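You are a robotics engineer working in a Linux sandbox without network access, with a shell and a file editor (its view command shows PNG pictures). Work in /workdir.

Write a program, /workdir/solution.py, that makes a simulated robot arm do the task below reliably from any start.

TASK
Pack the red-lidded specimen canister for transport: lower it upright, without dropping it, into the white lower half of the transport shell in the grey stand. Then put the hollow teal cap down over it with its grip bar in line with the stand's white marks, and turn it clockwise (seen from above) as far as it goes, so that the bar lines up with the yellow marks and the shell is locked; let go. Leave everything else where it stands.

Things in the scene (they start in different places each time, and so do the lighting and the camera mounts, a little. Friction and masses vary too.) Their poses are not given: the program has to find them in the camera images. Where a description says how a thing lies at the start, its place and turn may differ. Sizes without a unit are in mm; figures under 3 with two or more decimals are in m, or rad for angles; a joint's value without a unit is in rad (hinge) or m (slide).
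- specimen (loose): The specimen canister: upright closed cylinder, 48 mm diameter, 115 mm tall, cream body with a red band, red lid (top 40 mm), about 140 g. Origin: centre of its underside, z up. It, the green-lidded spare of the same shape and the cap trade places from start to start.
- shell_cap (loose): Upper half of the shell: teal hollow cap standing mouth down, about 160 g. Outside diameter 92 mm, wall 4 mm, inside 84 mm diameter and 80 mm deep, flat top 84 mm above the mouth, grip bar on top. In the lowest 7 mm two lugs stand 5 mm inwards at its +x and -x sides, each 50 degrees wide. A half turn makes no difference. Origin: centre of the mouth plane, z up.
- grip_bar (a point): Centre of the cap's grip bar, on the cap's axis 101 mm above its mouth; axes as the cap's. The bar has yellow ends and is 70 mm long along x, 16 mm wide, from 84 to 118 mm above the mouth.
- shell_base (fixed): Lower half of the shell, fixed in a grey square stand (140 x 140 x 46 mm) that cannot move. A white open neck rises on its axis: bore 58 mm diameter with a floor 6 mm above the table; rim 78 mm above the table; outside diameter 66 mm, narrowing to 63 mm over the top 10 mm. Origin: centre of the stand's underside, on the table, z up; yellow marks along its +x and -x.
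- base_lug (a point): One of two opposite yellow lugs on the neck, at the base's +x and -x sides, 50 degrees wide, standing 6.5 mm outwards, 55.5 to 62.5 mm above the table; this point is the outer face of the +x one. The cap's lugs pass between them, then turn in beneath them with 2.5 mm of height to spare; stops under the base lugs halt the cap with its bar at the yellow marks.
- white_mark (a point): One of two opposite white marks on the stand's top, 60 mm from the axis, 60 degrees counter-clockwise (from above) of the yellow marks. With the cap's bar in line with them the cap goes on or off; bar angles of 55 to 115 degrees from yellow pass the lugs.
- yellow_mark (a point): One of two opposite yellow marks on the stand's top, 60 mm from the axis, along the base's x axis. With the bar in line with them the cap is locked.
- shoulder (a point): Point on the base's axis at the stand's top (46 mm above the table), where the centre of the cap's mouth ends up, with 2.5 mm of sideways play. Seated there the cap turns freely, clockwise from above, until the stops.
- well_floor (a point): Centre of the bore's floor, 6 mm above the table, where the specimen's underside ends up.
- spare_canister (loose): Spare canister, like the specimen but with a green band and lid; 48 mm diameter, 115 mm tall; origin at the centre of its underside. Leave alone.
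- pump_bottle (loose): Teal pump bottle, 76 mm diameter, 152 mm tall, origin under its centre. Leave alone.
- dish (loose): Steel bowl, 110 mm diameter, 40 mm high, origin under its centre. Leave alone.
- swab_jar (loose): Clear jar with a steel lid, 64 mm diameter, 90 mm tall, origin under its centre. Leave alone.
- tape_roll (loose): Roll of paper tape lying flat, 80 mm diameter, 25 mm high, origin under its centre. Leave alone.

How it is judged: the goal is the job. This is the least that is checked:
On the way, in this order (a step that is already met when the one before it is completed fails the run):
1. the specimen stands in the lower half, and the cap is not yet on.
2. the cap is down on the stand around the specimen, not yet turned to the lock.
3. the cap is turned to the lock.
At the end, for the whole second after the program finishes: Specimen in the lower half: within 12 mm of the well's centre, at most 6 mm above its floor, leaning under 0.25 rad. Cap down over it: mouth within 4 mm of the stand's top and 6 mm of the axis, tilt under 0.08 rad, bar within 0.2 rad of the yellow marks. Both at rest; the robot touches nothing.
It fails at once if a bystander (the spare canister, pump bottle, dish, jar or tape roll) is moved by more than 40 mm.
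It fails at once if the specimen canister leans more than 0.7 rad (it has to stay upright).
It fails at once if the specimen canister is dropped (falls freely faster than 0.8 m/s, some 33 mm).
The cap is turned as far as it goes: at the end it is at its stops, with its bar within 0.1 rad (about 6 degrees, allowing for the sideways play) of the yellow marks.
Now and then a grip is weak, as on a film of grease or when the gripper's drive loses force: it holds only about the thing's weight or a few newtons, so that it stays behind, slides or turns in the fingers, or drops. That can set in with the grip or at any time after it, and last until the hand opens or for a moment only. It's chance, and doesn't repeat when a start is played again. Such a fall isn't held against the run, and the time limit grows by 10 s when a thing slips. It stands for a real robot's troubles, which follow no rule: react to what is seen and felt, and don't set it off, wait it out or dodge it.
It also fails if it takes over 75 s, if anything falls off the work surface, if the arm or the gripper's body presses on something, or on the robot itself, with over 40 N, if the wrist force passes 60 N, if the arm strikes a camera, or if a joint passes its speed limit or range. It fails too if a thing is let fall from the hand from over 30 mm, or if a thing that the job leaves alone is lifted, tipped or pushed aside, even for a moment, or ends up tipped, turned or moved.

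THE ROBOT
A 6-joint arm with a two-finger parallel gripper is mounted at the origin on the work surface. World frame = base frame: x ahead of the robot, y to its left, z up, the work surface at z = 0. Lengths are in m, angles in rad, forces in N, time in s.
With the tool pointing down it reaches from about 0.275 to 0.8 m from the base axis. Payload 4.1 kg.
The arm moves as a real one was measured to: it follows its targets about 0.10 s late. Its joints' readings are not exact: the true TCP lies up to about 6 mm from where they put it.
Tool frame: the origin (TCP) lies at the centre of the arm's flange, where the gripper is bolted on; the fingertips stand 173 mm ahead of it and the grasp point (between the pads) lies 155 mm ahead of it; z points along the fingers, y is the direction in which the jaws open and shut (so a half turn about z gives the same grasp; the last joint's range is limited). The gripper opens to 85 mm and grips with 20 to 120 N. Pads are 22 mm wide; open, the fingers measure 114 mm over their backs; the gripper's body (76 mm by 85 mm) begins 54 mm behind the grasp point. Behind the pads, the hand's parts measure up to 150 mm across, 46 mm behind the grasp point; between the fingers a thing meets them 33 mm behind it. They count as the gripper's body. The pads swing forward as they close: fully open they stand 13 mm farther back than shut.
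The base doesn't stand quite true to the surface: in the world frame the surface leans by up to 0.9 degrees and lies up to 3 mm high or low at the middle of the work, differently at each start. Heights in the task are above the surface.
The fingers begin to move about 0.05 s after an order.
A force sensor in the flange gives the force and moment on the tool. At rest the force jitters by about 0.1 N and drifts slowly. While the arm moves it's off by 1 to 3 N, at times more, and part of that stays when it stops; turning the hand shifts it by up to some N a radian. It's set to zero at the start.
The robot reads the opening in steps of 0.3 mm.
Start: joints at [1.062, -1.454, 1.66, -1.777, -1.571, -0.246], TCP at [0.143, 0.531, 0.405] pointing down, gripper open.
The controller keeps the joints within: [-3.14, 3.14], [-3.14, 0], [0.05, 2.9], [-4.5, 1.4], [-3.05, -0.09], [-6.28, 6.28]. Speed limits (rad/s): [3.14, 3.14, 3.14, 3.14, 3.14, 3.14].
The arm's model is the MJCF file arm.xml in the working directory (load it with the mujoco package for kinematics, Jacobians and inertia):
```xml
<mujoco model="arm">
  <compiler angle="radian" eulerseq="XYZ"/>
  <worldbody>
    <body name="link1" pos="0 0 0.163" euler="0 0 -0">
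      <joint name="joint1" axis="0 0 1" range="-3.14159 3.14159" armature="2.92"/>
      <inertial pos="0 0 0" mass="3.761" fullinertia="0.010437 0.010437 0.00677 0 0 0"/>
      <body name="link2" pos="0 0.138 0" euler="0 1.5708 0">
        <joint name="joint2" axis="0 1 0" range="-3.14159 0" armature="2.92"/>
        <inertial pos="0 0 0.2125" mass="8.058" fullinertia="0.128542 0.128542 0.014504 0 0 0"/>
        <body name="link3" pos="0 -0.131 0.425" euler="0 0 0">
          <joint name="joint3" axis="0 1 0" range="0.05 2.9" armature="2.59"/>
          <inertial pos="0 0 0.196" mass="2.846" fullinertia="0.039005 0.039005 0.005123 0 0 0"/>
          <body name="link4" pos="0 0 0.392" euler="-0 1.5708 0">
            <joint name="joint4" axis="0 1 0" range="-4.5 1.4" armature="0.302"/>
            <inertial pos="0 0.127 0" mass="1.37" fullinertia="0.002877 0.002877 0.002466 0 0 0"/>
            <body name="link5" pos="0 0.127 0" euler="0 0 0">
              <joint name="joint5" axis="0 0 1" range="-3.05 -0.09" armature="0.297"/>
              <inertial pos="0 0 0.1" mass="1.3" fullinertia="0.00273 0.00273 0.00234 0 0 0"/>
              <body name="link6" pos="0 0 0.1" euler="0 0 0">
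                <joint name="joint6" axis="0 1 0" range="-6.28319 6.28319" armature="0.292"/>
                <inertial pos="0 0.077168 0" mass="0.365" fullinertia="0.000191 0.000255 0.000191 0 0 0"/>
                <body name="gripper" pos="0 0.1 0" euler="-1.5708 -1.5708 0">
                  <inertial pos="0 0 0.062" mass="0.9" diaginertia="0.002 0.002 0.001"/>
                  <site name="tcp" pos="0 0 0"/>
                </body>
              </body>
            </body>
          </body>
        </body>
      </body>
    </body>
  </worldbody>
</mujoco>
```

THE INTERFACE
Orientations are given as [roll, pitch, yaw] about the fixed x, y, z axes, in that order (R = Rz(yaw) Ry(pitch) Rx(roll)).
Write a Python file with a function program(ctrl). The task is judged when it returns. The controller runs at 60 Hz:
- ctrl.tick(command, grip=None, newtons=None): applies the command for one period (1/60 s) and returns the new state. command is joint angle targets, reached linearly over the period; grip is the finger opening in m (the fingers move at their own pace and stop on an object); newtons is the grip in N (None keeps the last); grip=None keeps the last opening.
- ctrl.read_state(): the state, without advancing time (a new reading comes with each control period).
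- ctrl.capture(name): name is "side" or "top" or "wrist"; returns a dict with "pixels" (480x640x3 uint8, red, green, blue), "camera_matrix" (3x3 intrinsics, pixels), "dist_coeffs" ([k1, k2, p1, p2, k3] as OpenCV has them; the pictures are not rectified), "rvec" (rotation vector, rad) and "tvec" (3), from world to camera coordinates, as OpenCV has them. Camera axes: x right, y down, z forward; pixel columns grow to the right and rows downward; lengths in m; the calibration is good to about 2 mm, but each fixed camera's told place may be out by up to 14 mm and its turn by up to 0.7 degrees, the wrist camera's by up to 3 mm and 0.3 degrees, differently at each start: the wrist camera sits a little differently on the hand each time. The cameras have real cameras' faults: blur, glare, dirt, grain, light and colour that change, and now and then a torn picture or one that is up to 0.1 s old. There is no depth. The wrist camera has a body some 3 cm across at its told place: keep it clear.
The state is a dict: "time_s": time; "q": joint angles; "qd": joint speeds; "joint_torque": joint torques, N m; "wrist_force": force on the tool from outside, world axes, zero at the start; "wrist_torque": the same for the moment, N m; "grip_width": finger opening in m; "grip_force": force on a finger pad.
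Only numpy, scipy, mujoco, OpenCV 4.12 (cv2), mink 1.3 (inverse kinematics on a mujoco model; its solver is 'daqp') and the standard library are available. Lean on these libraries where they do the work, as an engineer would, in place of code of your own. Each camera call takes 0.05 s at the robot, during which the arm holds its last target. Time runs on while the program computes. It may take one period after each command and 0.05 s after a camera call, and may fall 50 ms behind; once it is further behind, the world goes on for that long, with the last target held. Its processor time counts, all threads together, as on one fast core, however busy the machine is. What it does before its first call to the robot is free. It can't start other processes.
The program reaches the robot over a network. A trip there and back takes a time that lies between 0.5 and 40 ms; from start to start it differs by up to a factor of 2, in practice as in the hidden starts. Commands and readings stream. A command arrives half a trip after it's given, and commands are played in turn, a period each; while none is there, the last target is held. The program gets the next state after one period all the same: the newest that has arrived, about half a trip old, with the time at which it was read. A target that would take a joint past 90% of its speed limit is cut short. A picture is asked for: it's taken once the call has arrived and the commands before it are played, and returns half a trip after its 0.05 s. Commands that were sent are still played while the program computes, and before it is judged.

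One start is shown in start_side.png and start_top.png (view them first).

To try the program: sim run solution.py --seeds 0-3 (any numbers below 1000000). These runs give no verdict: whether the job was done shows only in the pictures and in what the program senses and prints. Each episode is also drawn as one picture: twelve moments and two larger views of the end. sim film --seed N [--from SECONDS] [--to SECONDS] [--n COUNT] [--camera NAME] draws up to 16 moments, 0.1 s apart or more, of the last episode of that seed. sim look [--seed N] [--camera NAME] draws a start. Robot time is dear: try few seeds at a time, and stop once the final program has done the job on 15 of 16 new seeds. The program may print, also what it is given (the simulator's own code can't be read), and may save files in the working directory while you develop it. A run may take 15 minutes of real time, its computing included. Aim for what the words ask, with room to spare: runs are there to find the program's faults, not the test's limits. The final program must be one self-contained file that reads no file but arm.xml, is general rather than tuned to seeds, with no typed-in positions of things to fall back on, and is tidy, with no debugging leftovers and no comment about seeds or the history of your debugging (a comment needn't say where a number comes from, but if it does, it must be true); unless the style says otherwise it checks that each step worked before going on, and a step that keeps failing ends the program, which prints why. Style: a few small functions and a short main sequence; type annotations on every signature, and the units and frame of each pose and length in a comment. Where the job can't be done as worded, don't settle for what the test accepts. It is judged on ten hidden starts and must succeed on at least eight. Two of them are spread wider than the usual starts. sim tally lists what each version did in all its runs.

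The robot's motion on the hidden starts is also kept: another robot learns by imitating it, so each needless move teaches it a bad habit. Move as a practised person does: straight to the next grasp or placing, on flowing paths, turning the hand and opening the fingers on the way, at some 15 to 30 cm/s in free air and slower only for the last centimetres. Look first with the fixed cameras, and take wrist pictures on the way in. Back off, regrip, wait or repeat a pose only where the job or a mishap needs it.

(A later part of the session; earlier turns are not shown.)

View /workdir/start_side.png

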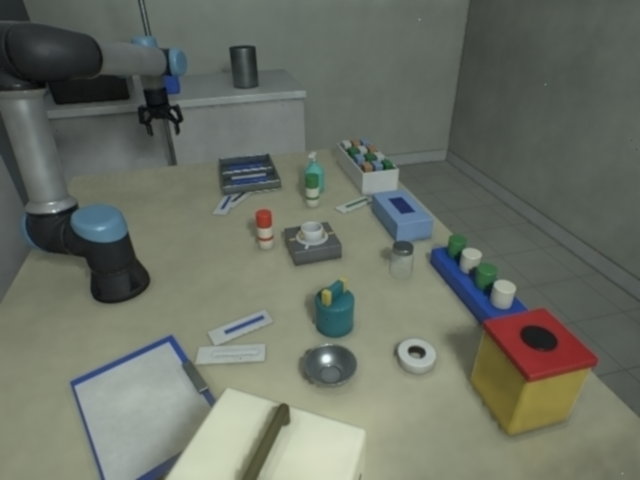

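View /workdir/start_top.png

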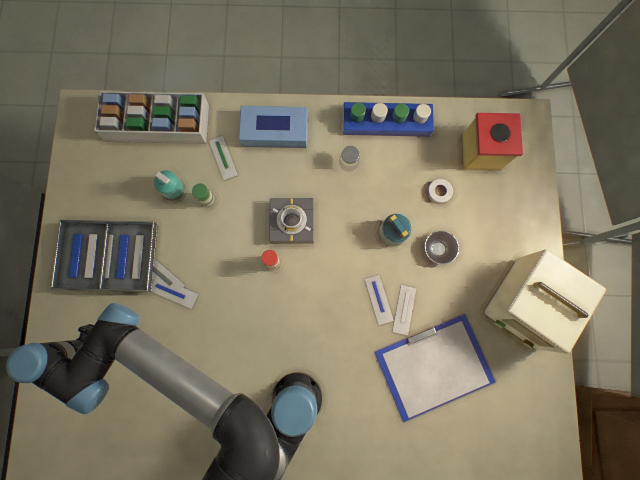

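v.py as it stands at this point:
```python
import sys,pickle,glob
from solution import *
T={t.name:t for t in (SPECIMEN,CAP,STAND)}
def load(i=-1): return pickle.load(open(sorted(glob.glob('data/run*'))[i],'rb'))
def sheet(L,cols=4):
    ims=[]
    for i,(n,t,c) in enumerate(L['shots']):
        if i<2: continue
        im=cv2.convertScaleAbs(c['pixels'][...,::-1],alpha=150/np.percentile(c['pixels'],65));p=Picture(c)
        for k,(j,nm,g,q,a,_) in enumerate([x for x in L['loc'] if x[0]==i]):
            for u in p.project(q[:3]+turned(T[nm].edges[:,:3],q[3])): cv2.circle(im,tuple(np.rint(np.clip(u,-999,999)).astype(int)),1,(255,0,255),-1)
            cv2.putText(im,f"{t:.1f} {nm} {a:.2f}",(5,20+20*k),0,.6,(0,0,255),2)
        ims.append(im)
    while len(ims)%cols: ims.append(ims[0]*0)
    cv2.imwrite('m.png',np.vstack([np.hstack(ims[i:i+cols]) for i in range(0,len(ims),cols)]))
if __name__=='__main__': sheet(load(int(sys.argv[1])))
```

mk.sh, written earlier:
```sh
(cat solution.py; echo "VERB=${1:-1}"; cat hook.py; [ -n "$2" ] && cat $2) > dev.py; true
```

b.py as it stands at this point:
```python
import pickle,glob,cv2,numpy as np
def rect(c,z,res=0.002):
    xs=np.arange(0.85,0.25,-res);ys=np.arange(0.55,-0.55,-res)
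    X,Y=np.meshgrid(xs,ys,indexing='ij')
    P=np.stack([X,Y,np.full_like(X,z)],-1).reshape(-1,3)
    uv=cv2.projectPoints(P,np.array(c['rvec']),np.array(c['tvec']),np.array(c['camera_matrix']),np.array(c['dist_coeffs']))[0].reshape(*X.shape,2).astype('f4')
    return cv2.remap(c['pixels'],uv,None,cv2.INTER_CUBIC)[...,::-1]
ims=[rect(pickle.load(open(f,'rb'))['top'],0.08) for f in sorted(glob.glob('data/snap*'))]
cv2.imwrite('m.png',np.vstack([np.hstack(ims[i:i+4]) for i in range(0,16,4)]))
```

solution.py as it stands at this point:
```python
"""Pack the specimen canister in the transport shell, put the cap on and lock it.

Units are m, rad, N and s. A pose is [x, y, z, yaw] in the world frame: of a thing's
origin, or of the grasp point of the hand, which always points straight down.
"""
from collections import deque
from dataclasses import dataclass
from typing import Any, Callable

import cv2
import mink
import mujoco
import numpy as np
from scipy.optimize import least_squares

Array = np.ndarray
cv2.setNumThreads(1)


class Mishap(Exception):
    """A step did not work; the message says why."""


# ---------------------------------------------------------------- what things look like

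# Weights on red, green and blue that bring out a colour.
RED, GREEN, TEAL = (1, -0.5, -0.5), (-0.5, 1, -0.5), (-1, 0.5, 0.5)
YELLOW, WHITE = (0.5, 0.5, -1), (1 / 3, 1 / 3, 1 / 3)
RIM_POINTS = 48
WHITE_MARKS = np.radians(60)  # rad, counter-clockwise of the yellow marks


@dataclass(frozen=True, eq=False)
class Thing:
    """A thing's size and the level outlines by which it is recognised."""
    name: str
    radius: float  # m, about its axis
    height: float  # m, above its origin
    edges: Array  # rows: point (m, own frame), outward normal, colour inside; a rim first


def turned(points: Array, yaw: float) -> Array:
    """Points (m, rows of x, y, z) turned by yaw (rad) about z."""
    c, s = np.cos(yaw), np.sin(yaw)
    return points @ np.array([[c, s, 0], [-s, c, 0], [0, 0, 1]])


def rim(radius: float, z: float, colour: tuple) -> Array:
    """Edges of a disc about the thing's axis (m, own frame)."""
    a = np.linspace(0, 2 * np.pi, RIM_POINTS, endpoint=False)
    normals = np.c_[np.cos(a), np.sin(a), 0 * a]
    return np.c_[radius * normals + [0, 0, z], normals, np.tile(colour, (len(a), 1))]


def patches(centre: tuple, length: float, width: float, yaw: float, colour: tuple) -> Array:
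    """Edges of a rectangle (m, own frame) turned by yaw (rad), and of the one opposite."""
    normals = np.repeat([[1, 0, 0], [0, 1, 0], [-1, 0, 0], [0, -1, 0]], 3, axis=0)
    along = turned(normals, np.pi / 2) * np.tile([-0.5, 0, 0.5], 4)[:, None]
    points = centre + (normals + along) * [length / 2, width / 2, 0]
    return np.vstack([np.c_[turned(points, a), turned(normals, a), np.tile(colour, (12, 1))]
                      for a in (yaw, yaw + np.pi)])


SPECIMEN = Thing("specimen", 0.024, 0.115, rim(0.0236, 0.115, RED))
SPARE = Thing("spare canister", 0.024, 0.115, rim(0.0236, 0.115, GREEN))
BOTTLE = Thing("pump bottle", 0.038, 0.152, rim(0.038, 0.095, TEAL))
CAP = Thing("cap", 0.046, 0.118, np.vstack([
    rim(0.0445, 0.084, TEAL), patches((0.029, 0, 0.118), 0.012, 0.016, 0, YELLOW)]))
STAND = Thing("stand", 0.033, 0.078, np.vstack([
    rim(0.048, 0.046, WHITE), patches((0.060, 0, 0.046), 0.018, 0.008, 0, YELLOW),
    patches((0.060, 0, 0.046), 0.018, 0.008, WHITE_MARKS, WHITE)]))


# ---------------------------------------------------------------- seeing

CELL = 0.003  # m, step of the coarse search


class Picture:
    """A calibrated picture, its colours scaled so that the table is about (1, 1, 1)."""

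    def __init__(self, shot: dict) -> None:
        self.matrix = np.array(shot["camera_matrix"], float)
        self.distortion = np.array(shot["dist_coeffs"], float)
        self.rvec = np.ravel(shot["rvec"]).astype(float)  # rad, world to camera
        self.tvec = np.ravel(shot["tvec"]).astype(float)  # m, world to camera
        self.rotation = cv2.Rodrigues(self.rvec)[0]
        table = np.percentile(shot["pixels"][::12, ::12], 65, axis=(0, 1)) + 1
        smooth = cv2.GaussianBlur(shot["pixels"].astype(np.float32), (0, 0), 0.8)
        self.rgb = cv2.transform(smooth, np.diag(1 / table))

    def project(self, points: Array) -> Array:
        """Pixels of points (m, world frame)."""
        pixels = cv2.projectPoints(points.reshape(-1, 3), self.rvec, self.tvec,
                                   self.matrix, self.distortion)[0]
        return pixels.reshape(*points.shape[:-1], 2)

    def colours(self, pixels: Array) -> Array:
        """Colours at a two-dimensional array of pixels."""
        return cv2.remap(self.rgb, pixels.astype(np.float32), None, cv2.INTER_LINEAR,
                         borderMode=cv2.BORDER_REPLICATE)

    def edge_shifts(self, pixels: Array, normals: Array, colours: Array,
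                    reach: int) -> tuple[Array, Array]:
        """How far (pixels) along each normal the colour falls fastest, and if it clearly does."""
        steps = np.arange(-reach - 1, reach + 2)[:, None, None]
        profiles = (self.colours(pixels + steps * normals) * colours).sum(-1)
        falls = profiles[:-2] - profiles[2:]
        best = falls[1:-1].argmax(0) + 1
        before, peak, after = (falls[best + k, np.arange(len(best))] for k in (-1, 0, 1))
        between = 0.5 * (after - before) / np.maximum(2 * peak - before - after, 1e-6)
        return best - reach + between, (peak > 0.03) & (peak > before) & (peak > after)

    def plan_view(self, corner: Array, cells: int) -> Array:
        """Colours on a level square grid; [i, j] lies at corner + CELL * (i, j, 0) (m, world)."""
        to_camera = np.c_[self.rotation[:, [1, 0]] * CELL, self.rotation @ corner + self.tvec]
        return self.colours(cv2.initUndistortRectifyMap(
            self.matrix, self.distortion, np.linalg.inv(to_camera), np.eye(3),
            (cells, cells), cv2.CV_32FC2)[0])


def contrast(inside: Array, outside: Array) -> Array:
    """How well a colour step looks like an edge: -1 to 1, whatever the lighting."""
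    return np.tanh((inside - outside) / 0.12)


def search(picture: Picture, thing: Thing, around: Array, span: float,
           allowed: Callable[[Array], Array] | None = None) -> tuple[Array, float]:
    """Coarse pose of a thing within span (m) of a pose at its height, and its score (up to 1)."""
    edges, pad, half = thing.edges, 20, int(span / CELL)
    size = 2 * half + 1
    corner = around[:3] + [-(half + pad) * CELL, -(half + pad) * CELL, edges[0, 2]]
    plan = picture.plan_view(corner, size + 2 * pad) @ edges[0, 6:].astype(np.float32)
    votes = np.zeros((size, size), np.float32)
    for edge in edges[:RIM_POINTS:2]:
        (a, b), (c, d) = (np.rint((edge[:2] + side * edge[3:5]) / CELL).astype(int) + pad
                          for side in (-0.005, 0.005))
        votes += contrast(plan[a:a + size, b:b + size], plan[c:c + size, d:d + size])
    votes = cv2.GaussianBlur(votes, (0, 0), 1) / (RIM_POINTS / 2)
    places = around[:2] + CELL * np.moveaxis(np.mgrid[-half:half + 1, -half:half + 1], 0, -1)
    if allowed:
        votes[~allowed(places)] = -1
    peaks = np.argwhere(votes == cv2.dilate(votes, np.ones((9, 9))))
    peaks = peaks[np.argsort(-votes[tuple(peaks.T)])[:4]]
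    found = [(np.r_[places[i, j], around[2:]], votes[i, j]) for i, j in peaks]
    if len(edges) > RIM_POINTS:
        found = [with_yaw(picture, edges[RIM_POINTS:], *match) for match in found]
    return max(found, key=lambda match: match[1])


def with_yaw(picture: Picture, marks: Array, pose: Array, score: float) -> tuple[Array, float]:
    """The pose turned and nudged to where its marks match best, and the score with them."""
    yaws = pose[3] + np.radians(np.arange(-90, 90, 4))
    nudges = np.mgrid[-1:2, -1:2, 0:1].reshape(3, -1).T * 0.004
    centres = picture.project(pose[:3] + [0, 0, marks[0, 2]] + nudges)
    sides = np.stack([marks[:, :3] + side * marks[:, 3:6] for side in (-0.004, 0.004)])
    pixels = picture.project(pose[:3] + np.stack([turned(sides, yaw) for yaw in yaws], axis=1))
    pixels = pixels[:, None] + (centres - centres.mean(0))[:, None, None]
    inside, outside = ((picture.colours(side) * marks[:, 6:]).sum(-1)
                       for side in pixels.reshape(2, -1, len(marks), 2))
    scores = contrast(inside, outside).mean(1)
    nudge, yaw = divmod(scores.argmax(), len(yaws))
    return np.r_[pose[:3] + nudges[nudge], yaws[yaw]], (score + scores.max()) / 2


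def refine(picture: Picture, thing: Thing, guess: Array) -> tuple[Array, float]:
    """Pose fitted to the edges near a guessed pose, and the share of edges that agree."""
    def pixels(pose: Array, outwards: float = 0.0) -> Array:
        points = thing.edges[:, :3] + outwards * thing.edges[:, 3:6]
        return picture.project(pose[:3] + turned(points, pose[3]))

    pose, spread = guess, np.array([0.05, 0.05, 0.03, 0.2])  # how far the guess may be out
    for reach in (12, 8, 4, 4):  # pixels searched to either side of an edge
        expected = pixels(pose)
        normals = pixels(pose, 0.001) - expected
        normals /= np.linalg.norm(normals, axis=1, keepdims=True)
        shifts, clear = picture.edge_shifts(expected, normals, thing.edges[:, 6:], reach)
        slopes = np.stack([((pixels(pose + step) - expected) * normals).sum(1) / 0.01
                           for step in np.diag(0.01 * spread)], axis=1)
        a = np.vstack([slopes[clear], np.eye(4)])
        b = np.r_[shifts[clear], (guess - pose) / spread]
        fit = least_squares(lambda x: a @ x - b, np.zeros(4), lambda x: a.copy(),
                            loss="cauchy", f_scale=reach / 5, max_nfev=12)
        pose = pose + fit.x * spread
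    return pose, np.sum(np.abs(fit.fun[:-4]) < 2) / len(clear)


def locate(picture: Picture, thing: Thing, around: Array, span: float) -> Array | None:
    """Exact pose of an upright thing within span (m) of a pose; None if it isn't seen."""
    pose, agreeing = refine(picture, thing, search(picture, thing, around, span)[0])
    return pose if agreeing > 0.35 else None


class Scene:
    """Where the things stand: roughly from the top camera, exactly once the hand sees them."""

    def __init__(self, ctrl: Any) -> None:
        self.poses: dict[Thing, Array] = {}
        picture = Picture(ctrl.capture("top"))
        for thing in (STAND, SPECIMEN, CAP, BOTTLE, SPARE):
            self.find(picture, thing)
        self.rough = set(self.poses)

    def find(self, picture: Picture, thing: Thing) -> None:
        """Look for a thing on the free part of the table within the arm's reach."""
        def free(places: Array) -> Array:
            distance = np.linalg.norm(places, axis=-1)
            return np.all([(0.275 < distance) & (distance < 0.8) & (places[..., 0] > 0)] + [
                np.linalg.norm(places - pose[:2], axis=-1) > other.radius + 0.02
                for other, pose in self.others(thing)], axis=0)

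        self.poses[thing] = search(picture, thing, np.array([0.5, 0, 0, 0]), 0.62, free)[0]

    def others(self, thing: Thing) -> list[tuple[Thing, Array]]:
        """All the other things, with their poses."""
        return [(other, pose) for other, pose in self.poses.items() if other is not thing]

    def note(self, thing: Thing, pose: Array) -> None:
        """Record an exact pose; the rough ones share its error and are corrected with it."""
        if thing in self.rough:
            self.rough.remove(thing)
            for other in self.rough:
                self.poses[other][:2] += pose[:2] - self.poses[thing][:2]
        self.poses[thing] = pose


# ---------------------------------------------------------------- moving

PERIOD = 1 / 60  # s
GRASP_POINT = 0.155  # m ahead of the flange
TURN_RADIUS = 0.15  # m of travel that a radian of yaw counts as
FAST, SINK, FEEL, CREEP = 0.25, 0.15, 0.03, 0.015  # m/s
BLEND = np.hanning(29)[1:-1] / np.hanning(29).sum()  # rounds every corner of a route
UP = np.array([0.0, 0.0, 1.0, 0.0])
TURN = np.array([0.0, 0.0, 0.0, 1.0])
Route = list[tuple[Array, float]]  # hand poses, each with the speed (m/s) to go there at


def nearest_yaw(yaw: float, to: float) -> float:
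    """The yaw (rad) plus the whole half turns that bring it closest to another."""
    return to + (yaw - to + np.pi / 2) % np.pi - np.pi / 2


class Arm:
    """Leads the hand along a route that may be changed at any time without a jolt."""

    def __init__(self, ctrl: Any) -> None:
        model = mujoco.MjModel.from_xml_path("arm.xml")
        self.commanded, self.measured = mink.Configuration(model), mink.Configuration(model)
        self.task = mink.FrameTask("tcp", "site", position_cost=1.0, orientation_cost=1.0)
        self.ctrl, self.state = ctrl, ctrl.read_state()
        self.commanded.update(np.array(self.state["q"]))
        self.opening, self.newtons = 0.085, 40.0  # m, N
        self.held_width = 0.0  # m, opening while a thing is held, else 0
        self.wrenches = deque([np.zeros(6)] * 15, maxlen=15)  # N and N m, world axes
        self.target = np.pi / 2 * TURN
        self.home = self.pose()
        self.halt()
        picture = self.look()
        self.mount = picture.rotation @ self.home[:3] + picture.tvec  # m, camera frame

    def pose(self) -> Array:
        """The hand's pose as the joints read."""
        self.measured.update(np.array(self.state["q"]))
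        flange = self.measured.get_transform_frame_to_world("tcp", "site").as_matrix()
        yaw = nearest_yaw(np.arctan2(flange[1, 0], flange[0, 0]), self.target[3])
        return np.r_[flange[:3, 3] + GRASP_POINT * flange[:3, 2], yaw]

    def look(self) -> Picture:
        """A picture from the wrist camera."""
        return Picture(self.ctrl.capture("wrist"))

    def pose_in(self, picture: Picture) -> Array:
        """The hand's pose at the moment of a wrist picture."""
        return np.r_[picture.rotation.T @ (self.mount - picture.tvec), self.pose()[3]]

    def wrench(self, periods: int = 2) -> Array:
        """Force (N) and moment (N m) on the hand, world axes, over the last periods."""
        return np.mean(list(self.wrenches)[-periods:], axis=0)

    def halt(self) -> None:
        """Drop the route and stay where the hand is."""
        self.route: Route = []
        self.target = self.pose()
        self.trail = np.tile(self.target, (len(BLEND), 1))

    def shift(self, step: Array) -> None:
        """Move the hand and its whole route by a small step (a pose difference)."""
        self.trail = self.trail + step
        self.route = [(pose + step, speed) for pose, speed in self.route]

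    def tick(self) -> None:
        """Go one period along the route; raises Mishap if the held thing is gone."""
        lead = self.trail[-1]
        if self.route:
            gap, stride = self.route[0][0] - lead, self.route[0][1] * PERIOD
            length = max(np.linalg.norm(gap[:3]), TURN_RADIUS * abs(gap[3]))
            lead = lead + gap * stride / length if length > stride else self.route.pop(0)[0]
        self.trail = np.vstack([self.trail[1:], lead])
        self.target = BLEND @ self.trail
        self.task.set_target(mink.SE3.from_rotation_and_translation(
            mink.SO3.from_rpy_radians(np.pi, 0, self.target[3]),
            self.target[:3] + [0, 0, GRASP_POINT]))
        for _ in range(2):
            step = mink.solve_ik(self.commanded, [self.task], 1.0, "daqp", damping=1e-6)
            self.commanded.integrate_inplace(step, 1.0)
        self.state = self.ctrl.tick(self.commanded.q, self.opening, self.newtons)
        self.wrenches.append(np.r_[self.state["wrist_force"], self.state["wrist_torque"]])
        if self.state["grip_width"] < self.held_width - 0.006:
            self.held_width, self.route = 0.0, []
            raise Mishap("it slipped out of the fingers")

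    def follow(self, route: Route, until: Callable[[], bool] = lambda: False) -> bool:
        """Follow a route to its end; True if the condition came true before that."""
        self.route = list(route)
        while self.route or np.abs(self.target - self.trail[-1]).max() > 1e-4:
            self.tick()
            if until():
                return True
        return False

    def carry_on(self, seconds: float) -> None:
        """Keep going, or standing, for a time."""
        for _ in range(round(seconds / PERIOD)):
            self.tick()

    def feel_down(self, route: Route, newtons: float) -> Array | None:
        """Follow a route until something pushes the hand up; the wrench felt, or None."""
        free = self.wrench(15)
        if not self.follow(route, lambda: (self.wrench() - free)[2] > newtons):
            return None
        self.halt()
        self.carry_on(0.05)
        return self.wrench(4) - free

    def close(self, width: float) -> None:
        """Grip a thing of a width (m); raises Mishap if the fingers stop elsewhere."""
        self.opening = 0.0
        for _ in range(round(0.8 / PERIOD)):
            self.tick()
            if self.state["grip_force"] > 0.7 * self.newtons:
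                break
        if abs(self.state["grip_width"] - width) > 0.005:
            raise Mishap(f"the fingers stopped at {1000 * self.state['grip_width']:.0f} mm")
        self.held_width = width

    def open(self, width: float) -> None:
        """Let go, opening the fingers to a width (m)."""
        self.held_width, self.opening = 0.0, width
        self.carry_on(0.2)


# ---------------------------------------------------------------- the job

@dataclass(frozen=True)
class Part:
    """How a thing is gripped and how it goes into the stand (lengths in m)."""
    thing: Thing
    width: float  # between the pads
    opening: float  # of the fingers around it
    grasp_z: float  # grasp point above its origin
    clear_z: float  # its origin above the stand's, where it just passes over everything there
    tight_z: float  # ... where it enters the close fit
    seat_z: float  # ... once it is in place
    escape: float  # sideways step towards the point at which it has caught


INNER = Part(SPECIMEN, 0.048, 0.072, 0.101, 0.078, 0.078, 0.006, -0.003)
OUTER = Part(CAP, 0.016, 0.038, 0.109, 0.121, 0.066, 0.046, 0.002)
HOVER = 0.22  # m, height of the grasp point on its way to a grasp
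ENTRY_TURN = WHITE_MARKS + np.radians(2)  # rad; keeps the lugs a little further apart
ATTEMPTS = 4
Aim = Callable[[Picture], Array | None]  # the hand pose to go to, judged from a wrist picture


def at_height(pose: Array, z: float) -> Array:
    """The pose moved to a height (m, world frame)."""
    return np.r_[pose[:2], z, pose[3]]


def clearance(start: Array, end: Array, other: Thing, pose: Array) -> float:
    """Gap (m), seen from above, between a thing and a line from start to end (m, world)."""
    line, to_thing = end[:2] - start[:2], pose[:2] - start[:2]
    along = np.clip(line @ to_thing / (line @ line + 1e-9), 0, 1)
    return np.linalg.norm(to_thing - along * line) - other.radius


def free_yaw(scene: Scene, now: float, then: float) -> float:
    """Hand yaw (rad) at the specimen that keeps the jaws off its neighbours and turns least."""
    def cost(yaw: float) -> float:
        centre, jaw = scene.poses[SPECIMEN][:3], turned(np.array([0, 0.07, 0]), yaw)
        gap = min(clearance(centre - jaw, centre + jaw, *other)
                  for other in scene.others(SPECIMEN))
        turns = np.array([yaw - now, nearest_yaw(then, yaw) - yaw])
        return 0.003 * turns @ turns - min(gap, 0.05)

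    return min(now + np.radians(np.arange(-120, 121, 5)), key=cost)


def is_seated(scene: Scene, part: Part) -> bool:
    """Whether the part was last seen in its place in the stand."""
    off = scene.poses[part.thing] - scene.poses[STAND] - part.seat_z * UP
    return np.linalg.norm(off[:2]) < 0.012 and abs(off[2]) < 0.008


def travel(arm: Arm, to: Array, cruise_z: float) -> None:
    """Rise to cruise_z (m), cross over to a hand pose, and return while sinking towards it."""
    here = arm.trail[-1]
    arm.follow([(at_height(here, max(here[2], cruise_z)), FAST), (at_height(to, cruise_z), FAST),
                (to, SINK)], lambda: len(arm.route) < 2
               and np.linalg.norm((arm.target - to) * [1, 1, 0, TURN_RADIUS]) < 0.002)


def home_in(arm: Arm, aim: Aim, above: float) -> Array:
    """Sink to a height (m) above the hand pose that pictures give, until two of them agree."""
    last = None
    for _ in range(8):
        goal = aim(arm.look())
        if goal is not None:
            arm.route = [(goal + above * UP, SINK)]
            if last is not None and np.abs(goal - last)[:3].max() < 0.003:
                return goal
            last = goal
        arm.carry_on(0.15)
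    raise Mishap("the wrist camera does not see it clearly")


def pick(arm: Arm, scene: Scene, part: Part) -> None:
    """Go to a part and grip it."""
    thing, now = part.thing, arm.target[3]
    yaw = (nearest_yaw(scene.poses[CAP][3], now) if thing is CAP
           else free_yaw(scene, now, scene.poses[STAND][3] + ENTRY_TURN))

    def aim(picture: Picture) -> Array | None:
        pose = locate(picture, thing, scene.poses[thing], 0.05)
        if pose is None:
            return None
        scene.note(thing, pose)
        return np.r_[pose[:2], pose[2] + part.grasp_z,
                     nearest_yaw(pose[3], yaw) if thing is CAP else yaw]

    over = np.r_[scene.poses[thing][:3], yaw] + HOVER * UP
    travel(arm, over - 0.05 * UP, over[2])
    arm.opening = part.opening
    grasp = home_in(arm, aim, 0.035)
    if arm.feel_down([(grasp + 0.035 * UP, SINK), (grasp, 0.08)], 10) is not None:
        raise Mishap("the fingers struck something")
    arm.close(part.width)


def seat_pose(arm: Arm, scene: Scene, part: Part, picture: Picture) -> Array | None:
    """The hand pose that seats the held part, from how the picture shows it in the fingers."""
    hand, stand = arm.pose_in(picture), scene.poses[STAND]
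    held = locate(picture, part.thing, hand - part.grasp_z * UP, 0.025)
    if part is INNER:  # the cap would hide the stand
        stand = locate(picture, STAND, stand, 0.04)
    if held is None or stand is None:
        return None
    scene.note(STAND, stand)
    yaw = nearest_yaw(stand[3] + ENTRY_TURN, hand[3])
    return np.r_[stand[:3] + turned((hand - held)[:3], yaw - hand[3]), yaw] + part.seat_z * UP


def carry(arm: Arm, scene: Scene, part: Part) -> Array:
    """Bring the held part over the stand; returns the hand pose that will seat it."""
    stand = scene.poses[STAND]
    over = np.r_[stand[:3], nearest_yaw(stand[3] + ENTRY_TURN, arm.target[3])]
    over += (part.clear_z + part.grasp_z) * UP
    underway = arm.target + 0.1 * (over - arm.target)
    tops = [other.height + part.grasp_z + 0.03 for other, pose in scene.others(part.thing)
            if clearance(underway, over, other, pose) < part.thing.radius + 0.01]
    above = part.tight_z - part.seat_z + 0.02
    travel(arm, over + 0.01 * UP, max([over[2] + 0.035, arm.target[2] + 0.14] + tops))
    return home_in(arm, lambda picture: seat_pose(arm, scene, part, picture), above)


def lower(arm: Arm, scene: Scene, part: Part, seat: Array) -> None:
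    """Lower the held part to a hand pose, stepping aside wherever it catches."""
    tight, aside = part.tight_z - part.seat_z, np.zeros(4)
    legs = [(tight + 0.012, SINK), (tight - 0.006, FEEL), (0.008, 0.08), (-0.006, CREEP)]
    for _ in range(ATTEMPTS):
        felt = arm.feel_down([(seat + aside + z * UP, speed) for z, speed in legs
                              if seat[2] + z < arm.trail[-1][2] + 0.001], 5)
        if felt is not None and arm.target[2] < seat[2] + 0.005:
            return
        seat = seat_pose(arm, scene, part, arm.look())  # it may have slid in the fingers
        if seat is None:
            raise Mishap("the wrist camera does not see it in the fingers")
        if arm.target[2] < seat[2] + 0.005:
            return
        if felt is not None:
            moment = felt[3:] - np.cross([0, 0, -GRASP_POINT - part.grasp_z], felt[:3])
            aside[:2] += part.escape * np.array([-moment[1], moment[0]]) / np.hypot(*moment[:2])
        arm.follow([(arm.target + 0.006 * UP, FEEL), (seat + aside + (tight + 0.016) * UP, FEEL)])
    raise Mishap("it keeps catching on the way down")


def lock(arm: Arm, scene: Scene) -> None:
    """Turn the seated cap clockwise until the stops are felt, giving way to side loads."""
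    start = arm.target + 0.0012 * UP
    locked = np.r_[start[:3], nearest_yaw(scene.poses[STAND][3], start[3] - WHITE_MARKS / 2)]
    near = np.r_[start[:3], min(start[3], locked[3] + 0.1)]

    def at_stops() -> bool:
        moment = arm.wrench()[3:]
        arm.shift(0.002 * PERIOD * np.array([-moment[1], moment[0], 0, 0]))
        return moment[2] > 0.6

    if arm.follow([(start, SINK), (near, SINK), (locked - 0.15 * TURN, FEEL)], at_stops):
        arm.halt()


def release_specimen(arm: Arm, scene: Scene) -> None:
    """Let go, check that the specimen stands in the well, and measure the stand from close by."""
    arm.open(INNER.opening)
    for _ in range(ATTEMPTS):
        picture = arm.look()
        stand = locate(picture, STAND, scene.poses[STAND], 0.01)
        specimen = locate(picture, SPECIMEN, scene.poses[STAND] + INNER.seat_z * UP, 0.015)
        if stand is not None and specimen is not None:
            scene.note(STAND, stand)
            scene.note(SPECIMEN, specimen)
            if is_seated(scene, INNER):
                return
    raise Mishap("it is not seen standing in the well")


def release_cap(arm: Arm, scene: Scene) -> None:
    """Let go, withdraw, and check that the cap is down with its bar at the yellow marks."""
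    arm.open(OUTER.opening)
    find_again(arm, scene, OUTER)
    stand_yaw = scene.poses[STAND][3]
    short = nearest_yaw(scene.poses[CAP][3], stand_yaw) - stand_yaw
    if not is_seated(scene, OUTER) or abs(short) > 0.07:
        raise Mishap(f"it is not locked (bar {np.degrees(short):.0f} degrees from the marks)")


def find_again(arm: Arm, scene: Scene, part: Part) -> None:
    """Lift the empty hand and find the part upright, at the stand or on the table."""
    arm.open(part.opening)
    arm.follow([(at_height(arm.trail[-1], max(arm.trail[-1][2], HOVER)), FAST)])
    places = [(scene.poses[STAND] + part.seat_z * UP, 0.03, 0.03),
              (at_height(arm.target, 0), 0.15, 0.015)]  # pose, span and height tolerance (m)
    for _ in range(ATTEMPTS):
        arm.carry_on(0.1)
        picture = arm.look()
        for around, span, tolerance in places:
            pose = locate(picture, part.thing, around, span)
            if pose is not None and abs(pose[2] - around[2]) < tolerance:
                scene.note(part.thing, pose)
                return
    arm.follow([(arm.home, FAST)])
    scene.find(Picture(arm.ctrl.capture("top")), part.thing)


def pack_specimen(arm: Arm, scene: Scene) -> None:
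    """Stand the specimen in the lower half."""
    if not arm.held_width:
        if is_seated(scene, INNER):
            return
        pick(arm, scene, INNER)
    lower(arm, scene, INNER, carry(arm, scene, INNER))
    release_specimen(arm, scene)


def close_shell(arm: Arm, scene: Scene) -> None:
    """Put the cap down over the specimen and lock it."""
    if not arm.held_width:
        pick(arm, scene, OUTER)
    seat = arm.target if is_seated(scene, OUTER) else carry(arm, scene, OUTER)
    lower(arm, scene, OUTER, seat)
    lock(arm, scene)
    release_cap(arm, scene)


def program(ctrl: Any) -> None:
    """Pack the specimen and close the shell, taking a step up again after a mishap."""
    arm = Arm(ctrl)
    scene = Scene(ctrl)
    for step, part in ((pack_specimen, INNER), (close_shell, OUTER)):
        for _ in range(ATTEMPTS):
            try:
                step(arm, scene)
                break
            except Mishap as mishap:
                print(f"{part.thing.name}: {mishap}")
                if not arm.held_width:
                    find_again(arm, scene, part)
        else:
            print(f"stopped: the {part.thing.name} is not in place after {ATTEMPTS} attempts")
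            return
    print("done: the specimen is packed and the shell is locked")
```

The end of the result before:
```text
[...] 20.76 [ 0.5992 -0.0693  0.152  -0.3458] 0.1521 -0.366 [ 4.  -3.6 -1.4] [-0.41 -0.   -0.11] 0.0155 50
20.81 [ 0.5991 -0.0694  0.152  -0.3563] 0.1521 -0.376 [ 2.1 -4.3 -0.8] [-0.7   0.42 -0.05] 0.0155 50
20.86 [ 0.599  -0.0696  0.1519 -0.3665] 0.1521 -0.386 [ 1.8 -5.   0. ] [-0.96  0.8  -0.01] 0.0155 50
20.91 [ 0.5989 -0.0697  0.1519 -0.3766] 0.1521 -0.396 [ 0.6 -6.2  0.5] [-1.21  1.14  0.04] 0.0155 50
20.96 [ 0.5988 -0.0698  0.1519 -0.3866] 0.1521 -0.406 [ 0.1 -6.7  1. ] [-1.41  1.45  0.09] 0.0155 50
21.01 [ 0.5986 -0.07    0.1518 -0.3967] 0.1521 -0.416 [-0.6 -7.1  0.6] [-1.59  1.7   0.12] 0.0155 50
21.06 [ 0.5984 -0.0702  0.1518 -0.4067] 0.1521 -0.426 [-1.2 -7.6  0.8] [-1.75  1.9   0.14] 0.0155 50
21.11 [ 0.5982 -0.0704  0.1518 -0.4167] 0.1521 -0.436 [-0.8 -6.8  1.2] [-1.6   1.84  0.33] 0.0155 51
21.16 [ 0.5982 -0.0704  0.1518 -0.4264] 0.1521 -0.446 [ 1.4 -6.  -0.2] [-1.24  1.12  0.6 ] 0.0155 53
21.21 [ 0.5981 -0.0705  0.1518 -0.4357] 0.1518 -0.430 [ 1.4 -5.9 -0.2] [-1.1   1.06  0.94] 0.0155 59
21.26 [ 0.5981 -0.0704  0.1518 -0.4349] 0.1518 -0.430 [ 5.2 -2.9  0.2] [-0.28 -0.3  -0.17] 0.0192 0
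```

```bash
cd /workdir; python - <<'E'
s=open('solution.py').read()
s=s.replace("edges: Array  # rows: point (m, own frame), outward normal, colour inside; a rim first","edges: Array  # rows: point (m, own frame), outward normal, colour inside; a rim first\n    rim_weight: float = 1.0  # trust in the rim, relative to the other edges")
s=s.replace('''        a = np.vstack([slopes[clear], np.eye(4)])
        b = np.r_[shifts[clear], (guess - pose) / spread]
''','''        a = np.vstack([(weights[:, None] * slopes)[clear], np.eye(4)])
        b = np.r_[(weights * shifts)[clear], (guess - pose) / spread]
''')
s=s.replace('''    for reach in (12, 8, 4, 4):''','''    weights = np.where(np.arange(len(thing.edges)) < RIM_POINTS, thing.rim_weight, 1.0)
    for reach in (12, 8, 4, 4):''')
s=s.replace("return pose, np.sum(np.abs(fit.fun[:-4]) < 2) / len(clear)","return pose, np.mean(clear & (np.abs(slopes @ fit.x - shifts) < 2.5))")
open('solution.py','w').write(s)
E
cat > cal2.py <<'E'
from v import *
np.set_printoptions(precision=1,suppress=True,linewidth=220)
runs=[load(i) for i in range(4)]
def mk(r,z,c,w,L=.012,W=.016,zy=.118): return Thing('cap',0,0,np.vstack([rim(r,z,TEAL),patches((c,0,zy),L,W,0,YELLOW)]),w)
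P=[]
for L in runs:
    sz=[q for j,nm,g,q,a,t in L['loc'] if nm=='stand'][-1]
    P.append((sz,[(Picture(L['shots'][j][2]),g,t) for j,nm,g,q,a,t in L['loc'] if nm=='cap' and a>.3 and t<23]))
for args in [(.0445,.084,.029,1),(.0445,.084,.029,.01),(.0435,.083,.0292,.3,.0124,.0164),(.0435,.082,.0292,.3,.0124,.0164,.1183),(.0435,.082,.0292,.01,.0124,.0164,.1183),(.0437,.081,.0292,.3,.0124,.0164,.1183),(.0437,.081,.0292,1,.0124,.0164,.1183)]:
    th=mk(*args);print(args)
    for sz,ps in P:
        r=[refine(p,th,g) for p,g,t in ps]
        print('  ',np.array([1000*(q[2]-sz[2]) for q,a in r]),np.array([100*a for q,a in r]).astype(int), np.array([1000*(q[:2]-sz[:2]) for q,a in r if q[2]>.1]).ravel())
E
python cal2.py
```

```text
(0.0445, 0.084, 0.029, 1)
   [ -2.3  -2.4 165.1 150.5  41.6] [88 86 62 59 84] [-4.1  5.6 -3.  -1.2]
   [-10.5  -9.7  -8.9  -8.9  -9.4 150.2 137.2  44.5] [87 86 86 86 81 47 47 81] [-8.1 -6.8 -0.3  0.1]
   [ -7.3  -6.7 155.6 143.3  42.6  43.1  43.   42.3] [76 84 58 56 77 77 81 83] [ 0.7 10.8  1.5  1. ]
   [ -6.8  -5.8 157.1 144.3  41.8  41.9  41.7  41.9] [73 77 55 56 66 66 66 75] [-4.1 -9.5  0.3 -0.5]
(0.0445, 0.084, 0.029, 0.01)
   [  4.    3.7 165.1 150.5  48.8] [75 69 62 58 70] [-4.   5.6 -2.9 -1.3]
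   [ -0.2   1.1   1.1   1.    1.5 156.1 143.1  47. ] [66 50 63 55 52 40 43 80] [-6.5 -5.   1.2  1.8]
   [  6.1   1.  156.6 144.3  49.9  50.9  49.7  50.2] [50 73 55 54 65 59 62 66] [ 1.4 11.   2.1  1.6]
   [  2.4   1.  157.6 144.8  48.5  49.2  47.8  48.2] [63 62 52 51 55 61 61 56] [-3.7 -8.9  0.6  0. ]
(0.0435, 0.083, 0.0292, 0.3, 0.0124, 0.0164)
   [  3.2   3.  164.5 149.9  47.5] [84 88 56 58 93] [-3.8  5.1 -2.7 -1.7]
   [ -2.5  -1.6  -1.5  -1.6  -1.4 155.3 142.4  46.9] [100  98  93  95  95  58  59  87] [-6.8 -5.8  0.8  1.3]
   [  3.2  -0.8 156.6 144.3  48.5  49.2  48.2  48.6] [73 88 69 66 86 88 88 87] [ 1.3 11.   2.   1.3]
   [  2.8   2.1 157.3 144.3  47.8  49.1  48.   48.7] [83 93 68 66 70 72 73 84] [-4.1 -9.1  0.2 -0.2]
(0.0435, 0.082, 0.0292, 0.3, 0.0124, 0.0164, 0.1183)
   [  3.4   3.2 164.7 150.   47.6] [88 93 68 62 95] [-3.9  5.4 -2.8 -1.5]
   [ -2.5  -1.5  -1.1  -1.3  -1.3 155.1 142.3  47.4] [100  98  90  95  95  62  58  84] [-6.8 -5.8  1.1  1.2]
   [  3.7  -0.3 156.2 144.   48.9  49.4  48.5  48.7] [76 93 75 73 91 93 88 93] [ 1.2 11.   2.1  1.3]
   [  2.9   2.3 157.2 144.3  48.4  48.9  48.1  48.9] [90 95 72 73 76 80 76 90] [-4.  -9.1  0.3 -0.2]
(0.0435, 0.082, 0.0292, 0.01, 0.0124, 0.0164, 0.1183)
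   [  1.9   1.8 163.9 149.3  47. ] [81 86 56 56 93] [-3.7  4.9 -2.6 -1.9]
   [ -2.3  -0.9  -1.   -1.1  -1.  155.1 142.2  45. ] [100  97  90  93  95  62  59  77] [-6.8 -5.8  0.8  1.4]
   [  4.5  -0.9 154.9 143.4  48.1  48.8  47.7  48.1] [69 91 61 70 86 88 87 88] [ 0.6 10.8  1.7  1.2]
   [  1.4   0.2 156.6 143.6  47.5  48.2  44.9  47.2] [83 80 65 65 72 73 66 79] [-4.4 -9.2 -0.2 -0.3]
(0.0437, 0.081, 0.0292, 0.3, 0.0124, 0.0164, 0.1183)
   [  3.4   3.  164.6 150.   47.4] [94 95 72 70 94] [-3.9  5.4 -2.8 -1.5]
   [ -2.7  -1.6  -1.2  -1.5  -1.6 155.4 142.6  47.5] [100  97  90  93  95  63  59  88] [-6.6 -5.7  1.2  1.3]
   [  3.6  -0.4 156.1 143.9  48.9  49.5  48.7  48.8] [75 94 70 69 90 94 97 95] [ 1.2 11.   1.9  1.2]
   [  2.    1.5 157.2 144.1  48.2  48.9  48.1  48.3] [88 94 76 76 79 84 80 88] [-4.  -9.2  0.2 -0.4]
(0.0437, 0.081, 0.0292, 1, 0.0124, 0.0164, 0.1183)
   [  5.    4.3 165.8 151.2  48. ] [97 98 75 70 95] [-4.2  6.  -3.1 -0.9]
   [ -3.1  -2.3  -1.8  -1.8  -2.3 156.6 143.5  48.1] [100  95  91  94  95  65  69  88] [-5.8 -4.6  1.9  2.2]
   [  0.9   0.  156.7 144.2  49.8  49.6  49.8  49.8] [ 77  94  63  75  94  94  98 100] [ 1.6 10.5  2.2  1.1]
   [  2.1   1.9 157.6 144.7  48.3  48.8  48.8  48.8] [91 95 76 79 81 84 87 93] [-3.8 -9.2  0.6 -0.2]
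```

```bash
cd /workdir; python - <<'E'
s=open('solution.py').read()
s=s.replace("rim(0.0445, 0.084, TEAL), patches((0.029, 0, 0.118), 0.012, 0.016, 0, YELLOW)]))","rim(0.044, 0.082, TEAL), patches((0.0292, 0, 0.1185), 0.0126, 0.0166, 0, YELLOW)]),\n    rim_weight=0.25)  # its rim is rounded, and seems to move with the light")
s=s.replace("agreeing > 0.35","agreeing > 0.4").replace("(distance < 0.8)","(distance < 0.85)")
a=s.index('    def shift(');b=s.index('    def tick(');s=s[:a]+s[b:]
a=s.index('def lock(');b=s.index('def release_specimen(')
s=s[:a]+'''def lock(arm: Arm, scene: Scene) -> None:
    """Turn the seated cap clockwise until it touches the stops, which are too slim to force."""
    start, free = arm.target + 0.0012 * UP, arm.wrench(15)
    marks = np.r_[start[:3], nearest_yaw(scene.poses[STAND][3], start[3] - WHITE_MARKS / 2)]
    near = np.r_[start[:3], min(start[3], marks[3] + 0.08)]

    def resists(newton_metres: float) -> bool:
        return (arm.wrench() - free)[5] > newton_metres

    arm.follow([(start, SINK), (near, SINK), (marks - 0.04 * TURN, CREEP)],
               lambda: resists(0.8) or arm.target[3] < near[3] + 0.02)
    if not resists(0.8):
        free = arm.wrench(6)  # the sensor's zero moves as the hand turns
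        arm.follow(arm.route, lambda: resists(0.22))
    arm.halt()


'''+s[b:]
s=s.replace('''    over = np.r_[scene.poses[thing][:3], yaw] + HOVER * UP
    travel(arm, over - 0.05 * UP, over[2])
''','''    over = np.r_[scene.poses[thing][:3], yaw] + (part.grasp_z + 0.06) * UP
    travel(arm, over, max(over[2], HOVER))
''')
s=s.replace("Part(CAP, 0.016, 0.038, 0.109,","Part(CAP, 0.016, 0.038, 0.110,")
open('solution.py','w').write(s)
E
cat > t3.py <<'E'
from solution import *
import solution,pickle,glob,time
np.set_printoptions(precision=0,suppress=True,linewidth=200)
class C:
    def __init__(s,c): s.c=c
    def capture(s,n): return s.c[n]
for f in sorted(glob.glob('data/snap*')):
    c=pickle.load(open(f,'rb'));o=Scene(C(c));out=''
    p=Picture(c['top']);ps=Picture(c['side'])
    for th in o.poses:
        def free(pl,ex=False):
            d=np.linalg.norm(pl,axis=-1);m=(d>.275)&(d<.85)&(pl[...,0]>0)
            for ot,q in o.poses.items():
                if ot is not th: m&=np.linalg.norm(pl-q[:2],axis=-1)>ot.radius+.02
                elif ex: m&=np.linalg.norm(pl-q[:2],axis=-1)>.05
            return m
        A=np.array([.5,0,0,0])
        a=search(p,th,A,.62,free);b=search(p,th,A,.62,lambda x:free(x,1));sd=search(ps,th,A,.62,free)
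        out+=f" | {th.name[:4]} {a[1]:.2f}/{b[1]:.2f} side {sd[1]:.2f} {1000*np.linalg.norm(sd[0][:2]-a[0][:2]):3.0f}"
    print(out)
E
python t3.py; sh mk.sh; sim run dev.py --seeds 0,11
```

```text
 | stan 0.87/0.33 side 0.59  12 | spec 0.94/0.47 side 0.81  62 | cap 0.92/0.41 side 0.59  12 | pump 0.81/0.61 side 0.61 870 | spar 0.53/0.36 side 0.54  60
 | stan 0.89/0.36 side 0.51  49 | spec 0.99/0.52 side 0.81  64 | cap 0.81/0.42 side 0.41 103 | pump 0.77/0.58 side 0.54 335 | spar 0.88/0.36 side 0.67  44
 | stan 0.87/0.42 side 0.60  12 | spec 0.96/0.48 side 0.82  38 | cap 0.77/0.47 side 0.40 104 | pump 0.84/0.66 side 0.65   3 | spar 0.91/0.40 side 0.66   4
 | stan 0.87/0.40 side 0.58   4 | spec 0.99/0.46 side 0.82  63 | cap 0.92/0.43 side 0.39  80 | pump 0.80/0.68 side 0.65  30 | spar 0.90/0.32 side 0.69  13
 | stan 0.84/0.40 side 0.47   5 | spec 0.99/0.46 side 0.85  18 | cap 0.87/0.45 side 0.55  57 | pump 0.82/0.64 side 0.65  45 | spar 0.82/0.33 side 0.44  82
 | stan 0.89/0.34 side 0.49  11 | spec 0.94/0.48 side 0.77  30 | cap 0.90/0.35 side 0.53  80 | pump 0.79/0.60 side 0.59 754 | spar 0.86/0.38 side 0.49  35
 | stan 0.83/0.35 side 0.54  20 | spec 0.99/0.48 side 0.88   9 | cap 0.91/0.43 side 0.38  97 | pump 0.80/0.68 side 0.58  12 | spar 0.72/0.39 side 0.47  54
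 | stan 0.85/0.43 side 0.52  24 | spec 0.98/0.51 side 0.80  36 | cap 0.88/0.43 side 0.43  87 | pump 0.75/0.52 side 0.61  27 | spar 0.92/0.38 side 0.69  22
 | stan 0.83/0.39 side 0.51  19 | spec 0.98/0.46 side 0.83  73 | cap 0.88/0.45 side 0.43 126 | pump 0.83/0.61 side 0.67  64 | spar 0.92/0.35 side 0.65   9
 | stan 0.79/0.34 side 0.49  33 | spec 0.97/0.44 side 0.78  71 | cap 0.86/0.40 side 0.56  84 | pump 0.81/0.58 side 0.66 817 | spar 0.81/0.31 side 0.46  72
 | stan 0.88/0.34 side 0.55  25 | spec 0.98/0.49 side 0.79  24 | cap 0.88/0.41 side 0.42  80 | pump 0.81/0.53 side 0.59 111 | spar 0.89/0.37 side 0.65  15
 | stan 0.79/0.31 side 0.56  23 | spec 0.81/0.44 side 0.85  21 | cap 0.82/0.35 side 0.36 111 | pump 0.63/0.46 side 0.59  26 | spar 0.86/0.22 side 0.45  45
 | stan 0.91/0.34 side 0.53  18 | spec 0.98/0.48 side 0.82  30 | cap 0.87/0.42 side 0.37 651 | pump 0.84/0.62 side 0.54  56 | spar 0.91/0.40 side 0.68  13
 | stan 0.89/0.39 side 0.51  27 | spec 0.98/0.45 side 0.80  63 | cap 0.89/0.38 side 0.47  81 | pump 0.78/0.59 side 0.61 822 | spar 0.79/0.40 side 0.37  80
 | stan 0.91/0.37 side 0.52  24 | spec 0.98/0.49 side 0.78  94 | cap 0.80/0.49 side 0.44  86 | pump 0.81/0.69 side 0.57 176 | spar 0.88/0.34 side 0.61  28
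 | stan 0.87/0.32 side 0.51  18 | spec 0.95/0.47 side 0.62 719 | cap 0.87/0.42 side 0.59  27 | pump 0.83/0.66 side 0.64 858 | spar 0.88/0.39 side 0.51  79
seed 0: ran (20.72 s)
  peaks (forces smoothed over 0.04 s; joint_speed as a share of its limit): {'wrist_N': 8.54, 'joint_speed': 0.39}
  printed:
      2.31 see specimen [ 0.5582  0.3325  0.0056 -0.3478] 1.00
      2.51 see specimen [ 0.5583  0.3327  0.0064 -0.5242] 1.00
    3.70 end pick [0.5583 0.3327 0.1074 0.7844] F [ 2.9852 -1.2728  6.8243  0.0225  0.2404 -0.0218] w 0.0471
      6.55 see specimen [ 0.597  -0.1491  0.1427  0.021 ] 0.90
      6.55 see stand [ 0.6011 -0.1623  0.005  -0.885 ] 0.79
      6.75 see specimen [ 0.5983 -0.159   0.1269  0.0957] 0.92
      6.75 see stand [ 0.6012 -0.1621  0.0051 -0.881 ] 0.77
    6.75 end carry [ 0.5973 -0.1591  0.2261  0.2095] F [ 6.7013 -6.598  -0.2829 -0.2595 -0.2229 -0.0713] w 0.0471
    9.18 end lower [ 0.6005 -0.1621  0.1092  0.2012] F [ 6.2725 -3.9443 10.5775  0.629   0.1567 -0.0765] w 0.0471
      9.38 see stand [ 0.6014 -0.1621  0.0051 -0.8828] 0.65
      9.38 see specimen [ 0.6015 -0.1615  0.0099 -0.8741] 0.83
      10.99 see cap [ 0.5131 -0.339   0.0058 -1.112 ] 0.85
      11.19 see cap [ 0.513  -0.3389  0.0047 -1.1016] 0.96
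    12.28 end pick [ 0.513  -0.3389  0.1147 -1.1016] F [  2.607  -15.337    4.4947  -0.3013  -0.003   -0.1673] w 0.0152
      14.02 see cap [ 0.5966 -0.1715  0.1562  0.1288] 0.79
      14.22 see cap [ 0.601  -0.1626  0.1432  0.1935] 0.82
    14.22 end carry [ 0.6012 -0.1625  0.2534  0.195 ] F [ 7.1061 -6.0415 -1.1033 -0.1923 -0.251  -0.07  ] w 0.0152
    16.01 end lower [ 0.6019 -0.1622  0.1622  0.1993] F [ 4.3977 -5.2314 10.148   0.0816  0.2323 -0.0492] w 0.0152
    18.26 end lock [ 0.6019 -0.1619  0.1634 -0.8926] F [  7.3463 -14.6615  -2.716   -0.2565  -1.2997   0.099 ] w 0.0152
      19.38 see cap [ 0.6024 -0.1615  0.0511 -0.8748] 0.85
    done: the specimen is packed and the shell is locked
seed 11: ran (23.25 s)
  peaks (forces smoothed over 0.04 s; joint_speed as a share of its limit): {'wrist_N': 11.46, 'joint_speed': 0.34}
  printed:
      3.92 see specimen [ 0.4184 -0.3124 -0.0046 -0.0529] 1.00
      4.12 see specimen [ 0.4185 -0.3118 -0.0037 -0.0119] 1.00
    5.38 end pick [ 0.4185 -0.3118  0.0973  0.7844] F [-1.246   0.776   7.876   0.1716  0.0603  0.0199] w 0.0471
      7.25 see specimen [ 0.5624 -0.1217  0.1338  0.4143] 0.88
      7.25 see stand [ 0.5662 -0.1091 -0.0021 -0.8584] 0.79
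      7.45 see specimen [ 0.5683 -0.1137  0.1167  0.3943] 0.92
      7.45 see stand [ 0.5657 -0.109  -0.002  -0.8609] 0.74
    7.45 end carry [ 0.5661 -0.1147  0.2161  0.2117] F [-2.6177  1.6223 -0.3557 -0.0086 -0.0512  0.0209] w 0.0471
    9.72 end lower [ 0.5637 -0.11    0.1037  0.2212] F [-5.9821  3.2428 13.2427  0.5542  1.0791  0.0647] w 0.0471
      9.93 see stand [ 0.5656 -0.1083 -0.0006 -0.8574] 0.62
      9.93 see specimen [ 0.5636 -0.1091  0.0042 -0.7417] 0.81
      12.26 see cap [ 0.5327  0.2703 -0.0018  1.4497] 0.94
      12.47 see cap [ 0.5325  0.2696 -0.0041  1.4469] 0.94
    13.63 end pick [0.5325 0.2696 0.1059 1.4469] F [-0.8541 -0.1898  5.898  -0.1087 -0.1495 -0.0013] w 0.0155
      16.12 see cap [ 0.566  -0.0991  0.1522  0.2546] 0.72
      16.32 see cap [ 0.5663 -0.1076  0.139   0.2255] 0.76
    16.32 end carry [ 0.5656 -0.1079  0.2477  0.2262] F [-1.4863  1.137  -0.0804 -0.0693 -0.0208  0.0233] w 0.0155
    18.14 end lower [ 0.5651 -0.1087  0.1544  0.2247] F [-4.753   2.5391  9.9746  0.1993  0.5034  0.024 ] w 0.0155
    20.74 end lock [ 0.5649 -0.1085  0.1556 -0.8951] F [-0.0752  4.9294 -1.3194  0.204  -0.5356  0.1488] w 0.0155
      21.89 see cap [ 0.5614 -0.1097  0.0468 -0.9005] 0.76
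    done: the specimen is packed and the shell is locked
seed 0 drawn, picture: /workdir/pics/film_23_0.png
seed 11 drawn, picture: /workdir/pics/film_23_11.png
2 run
```

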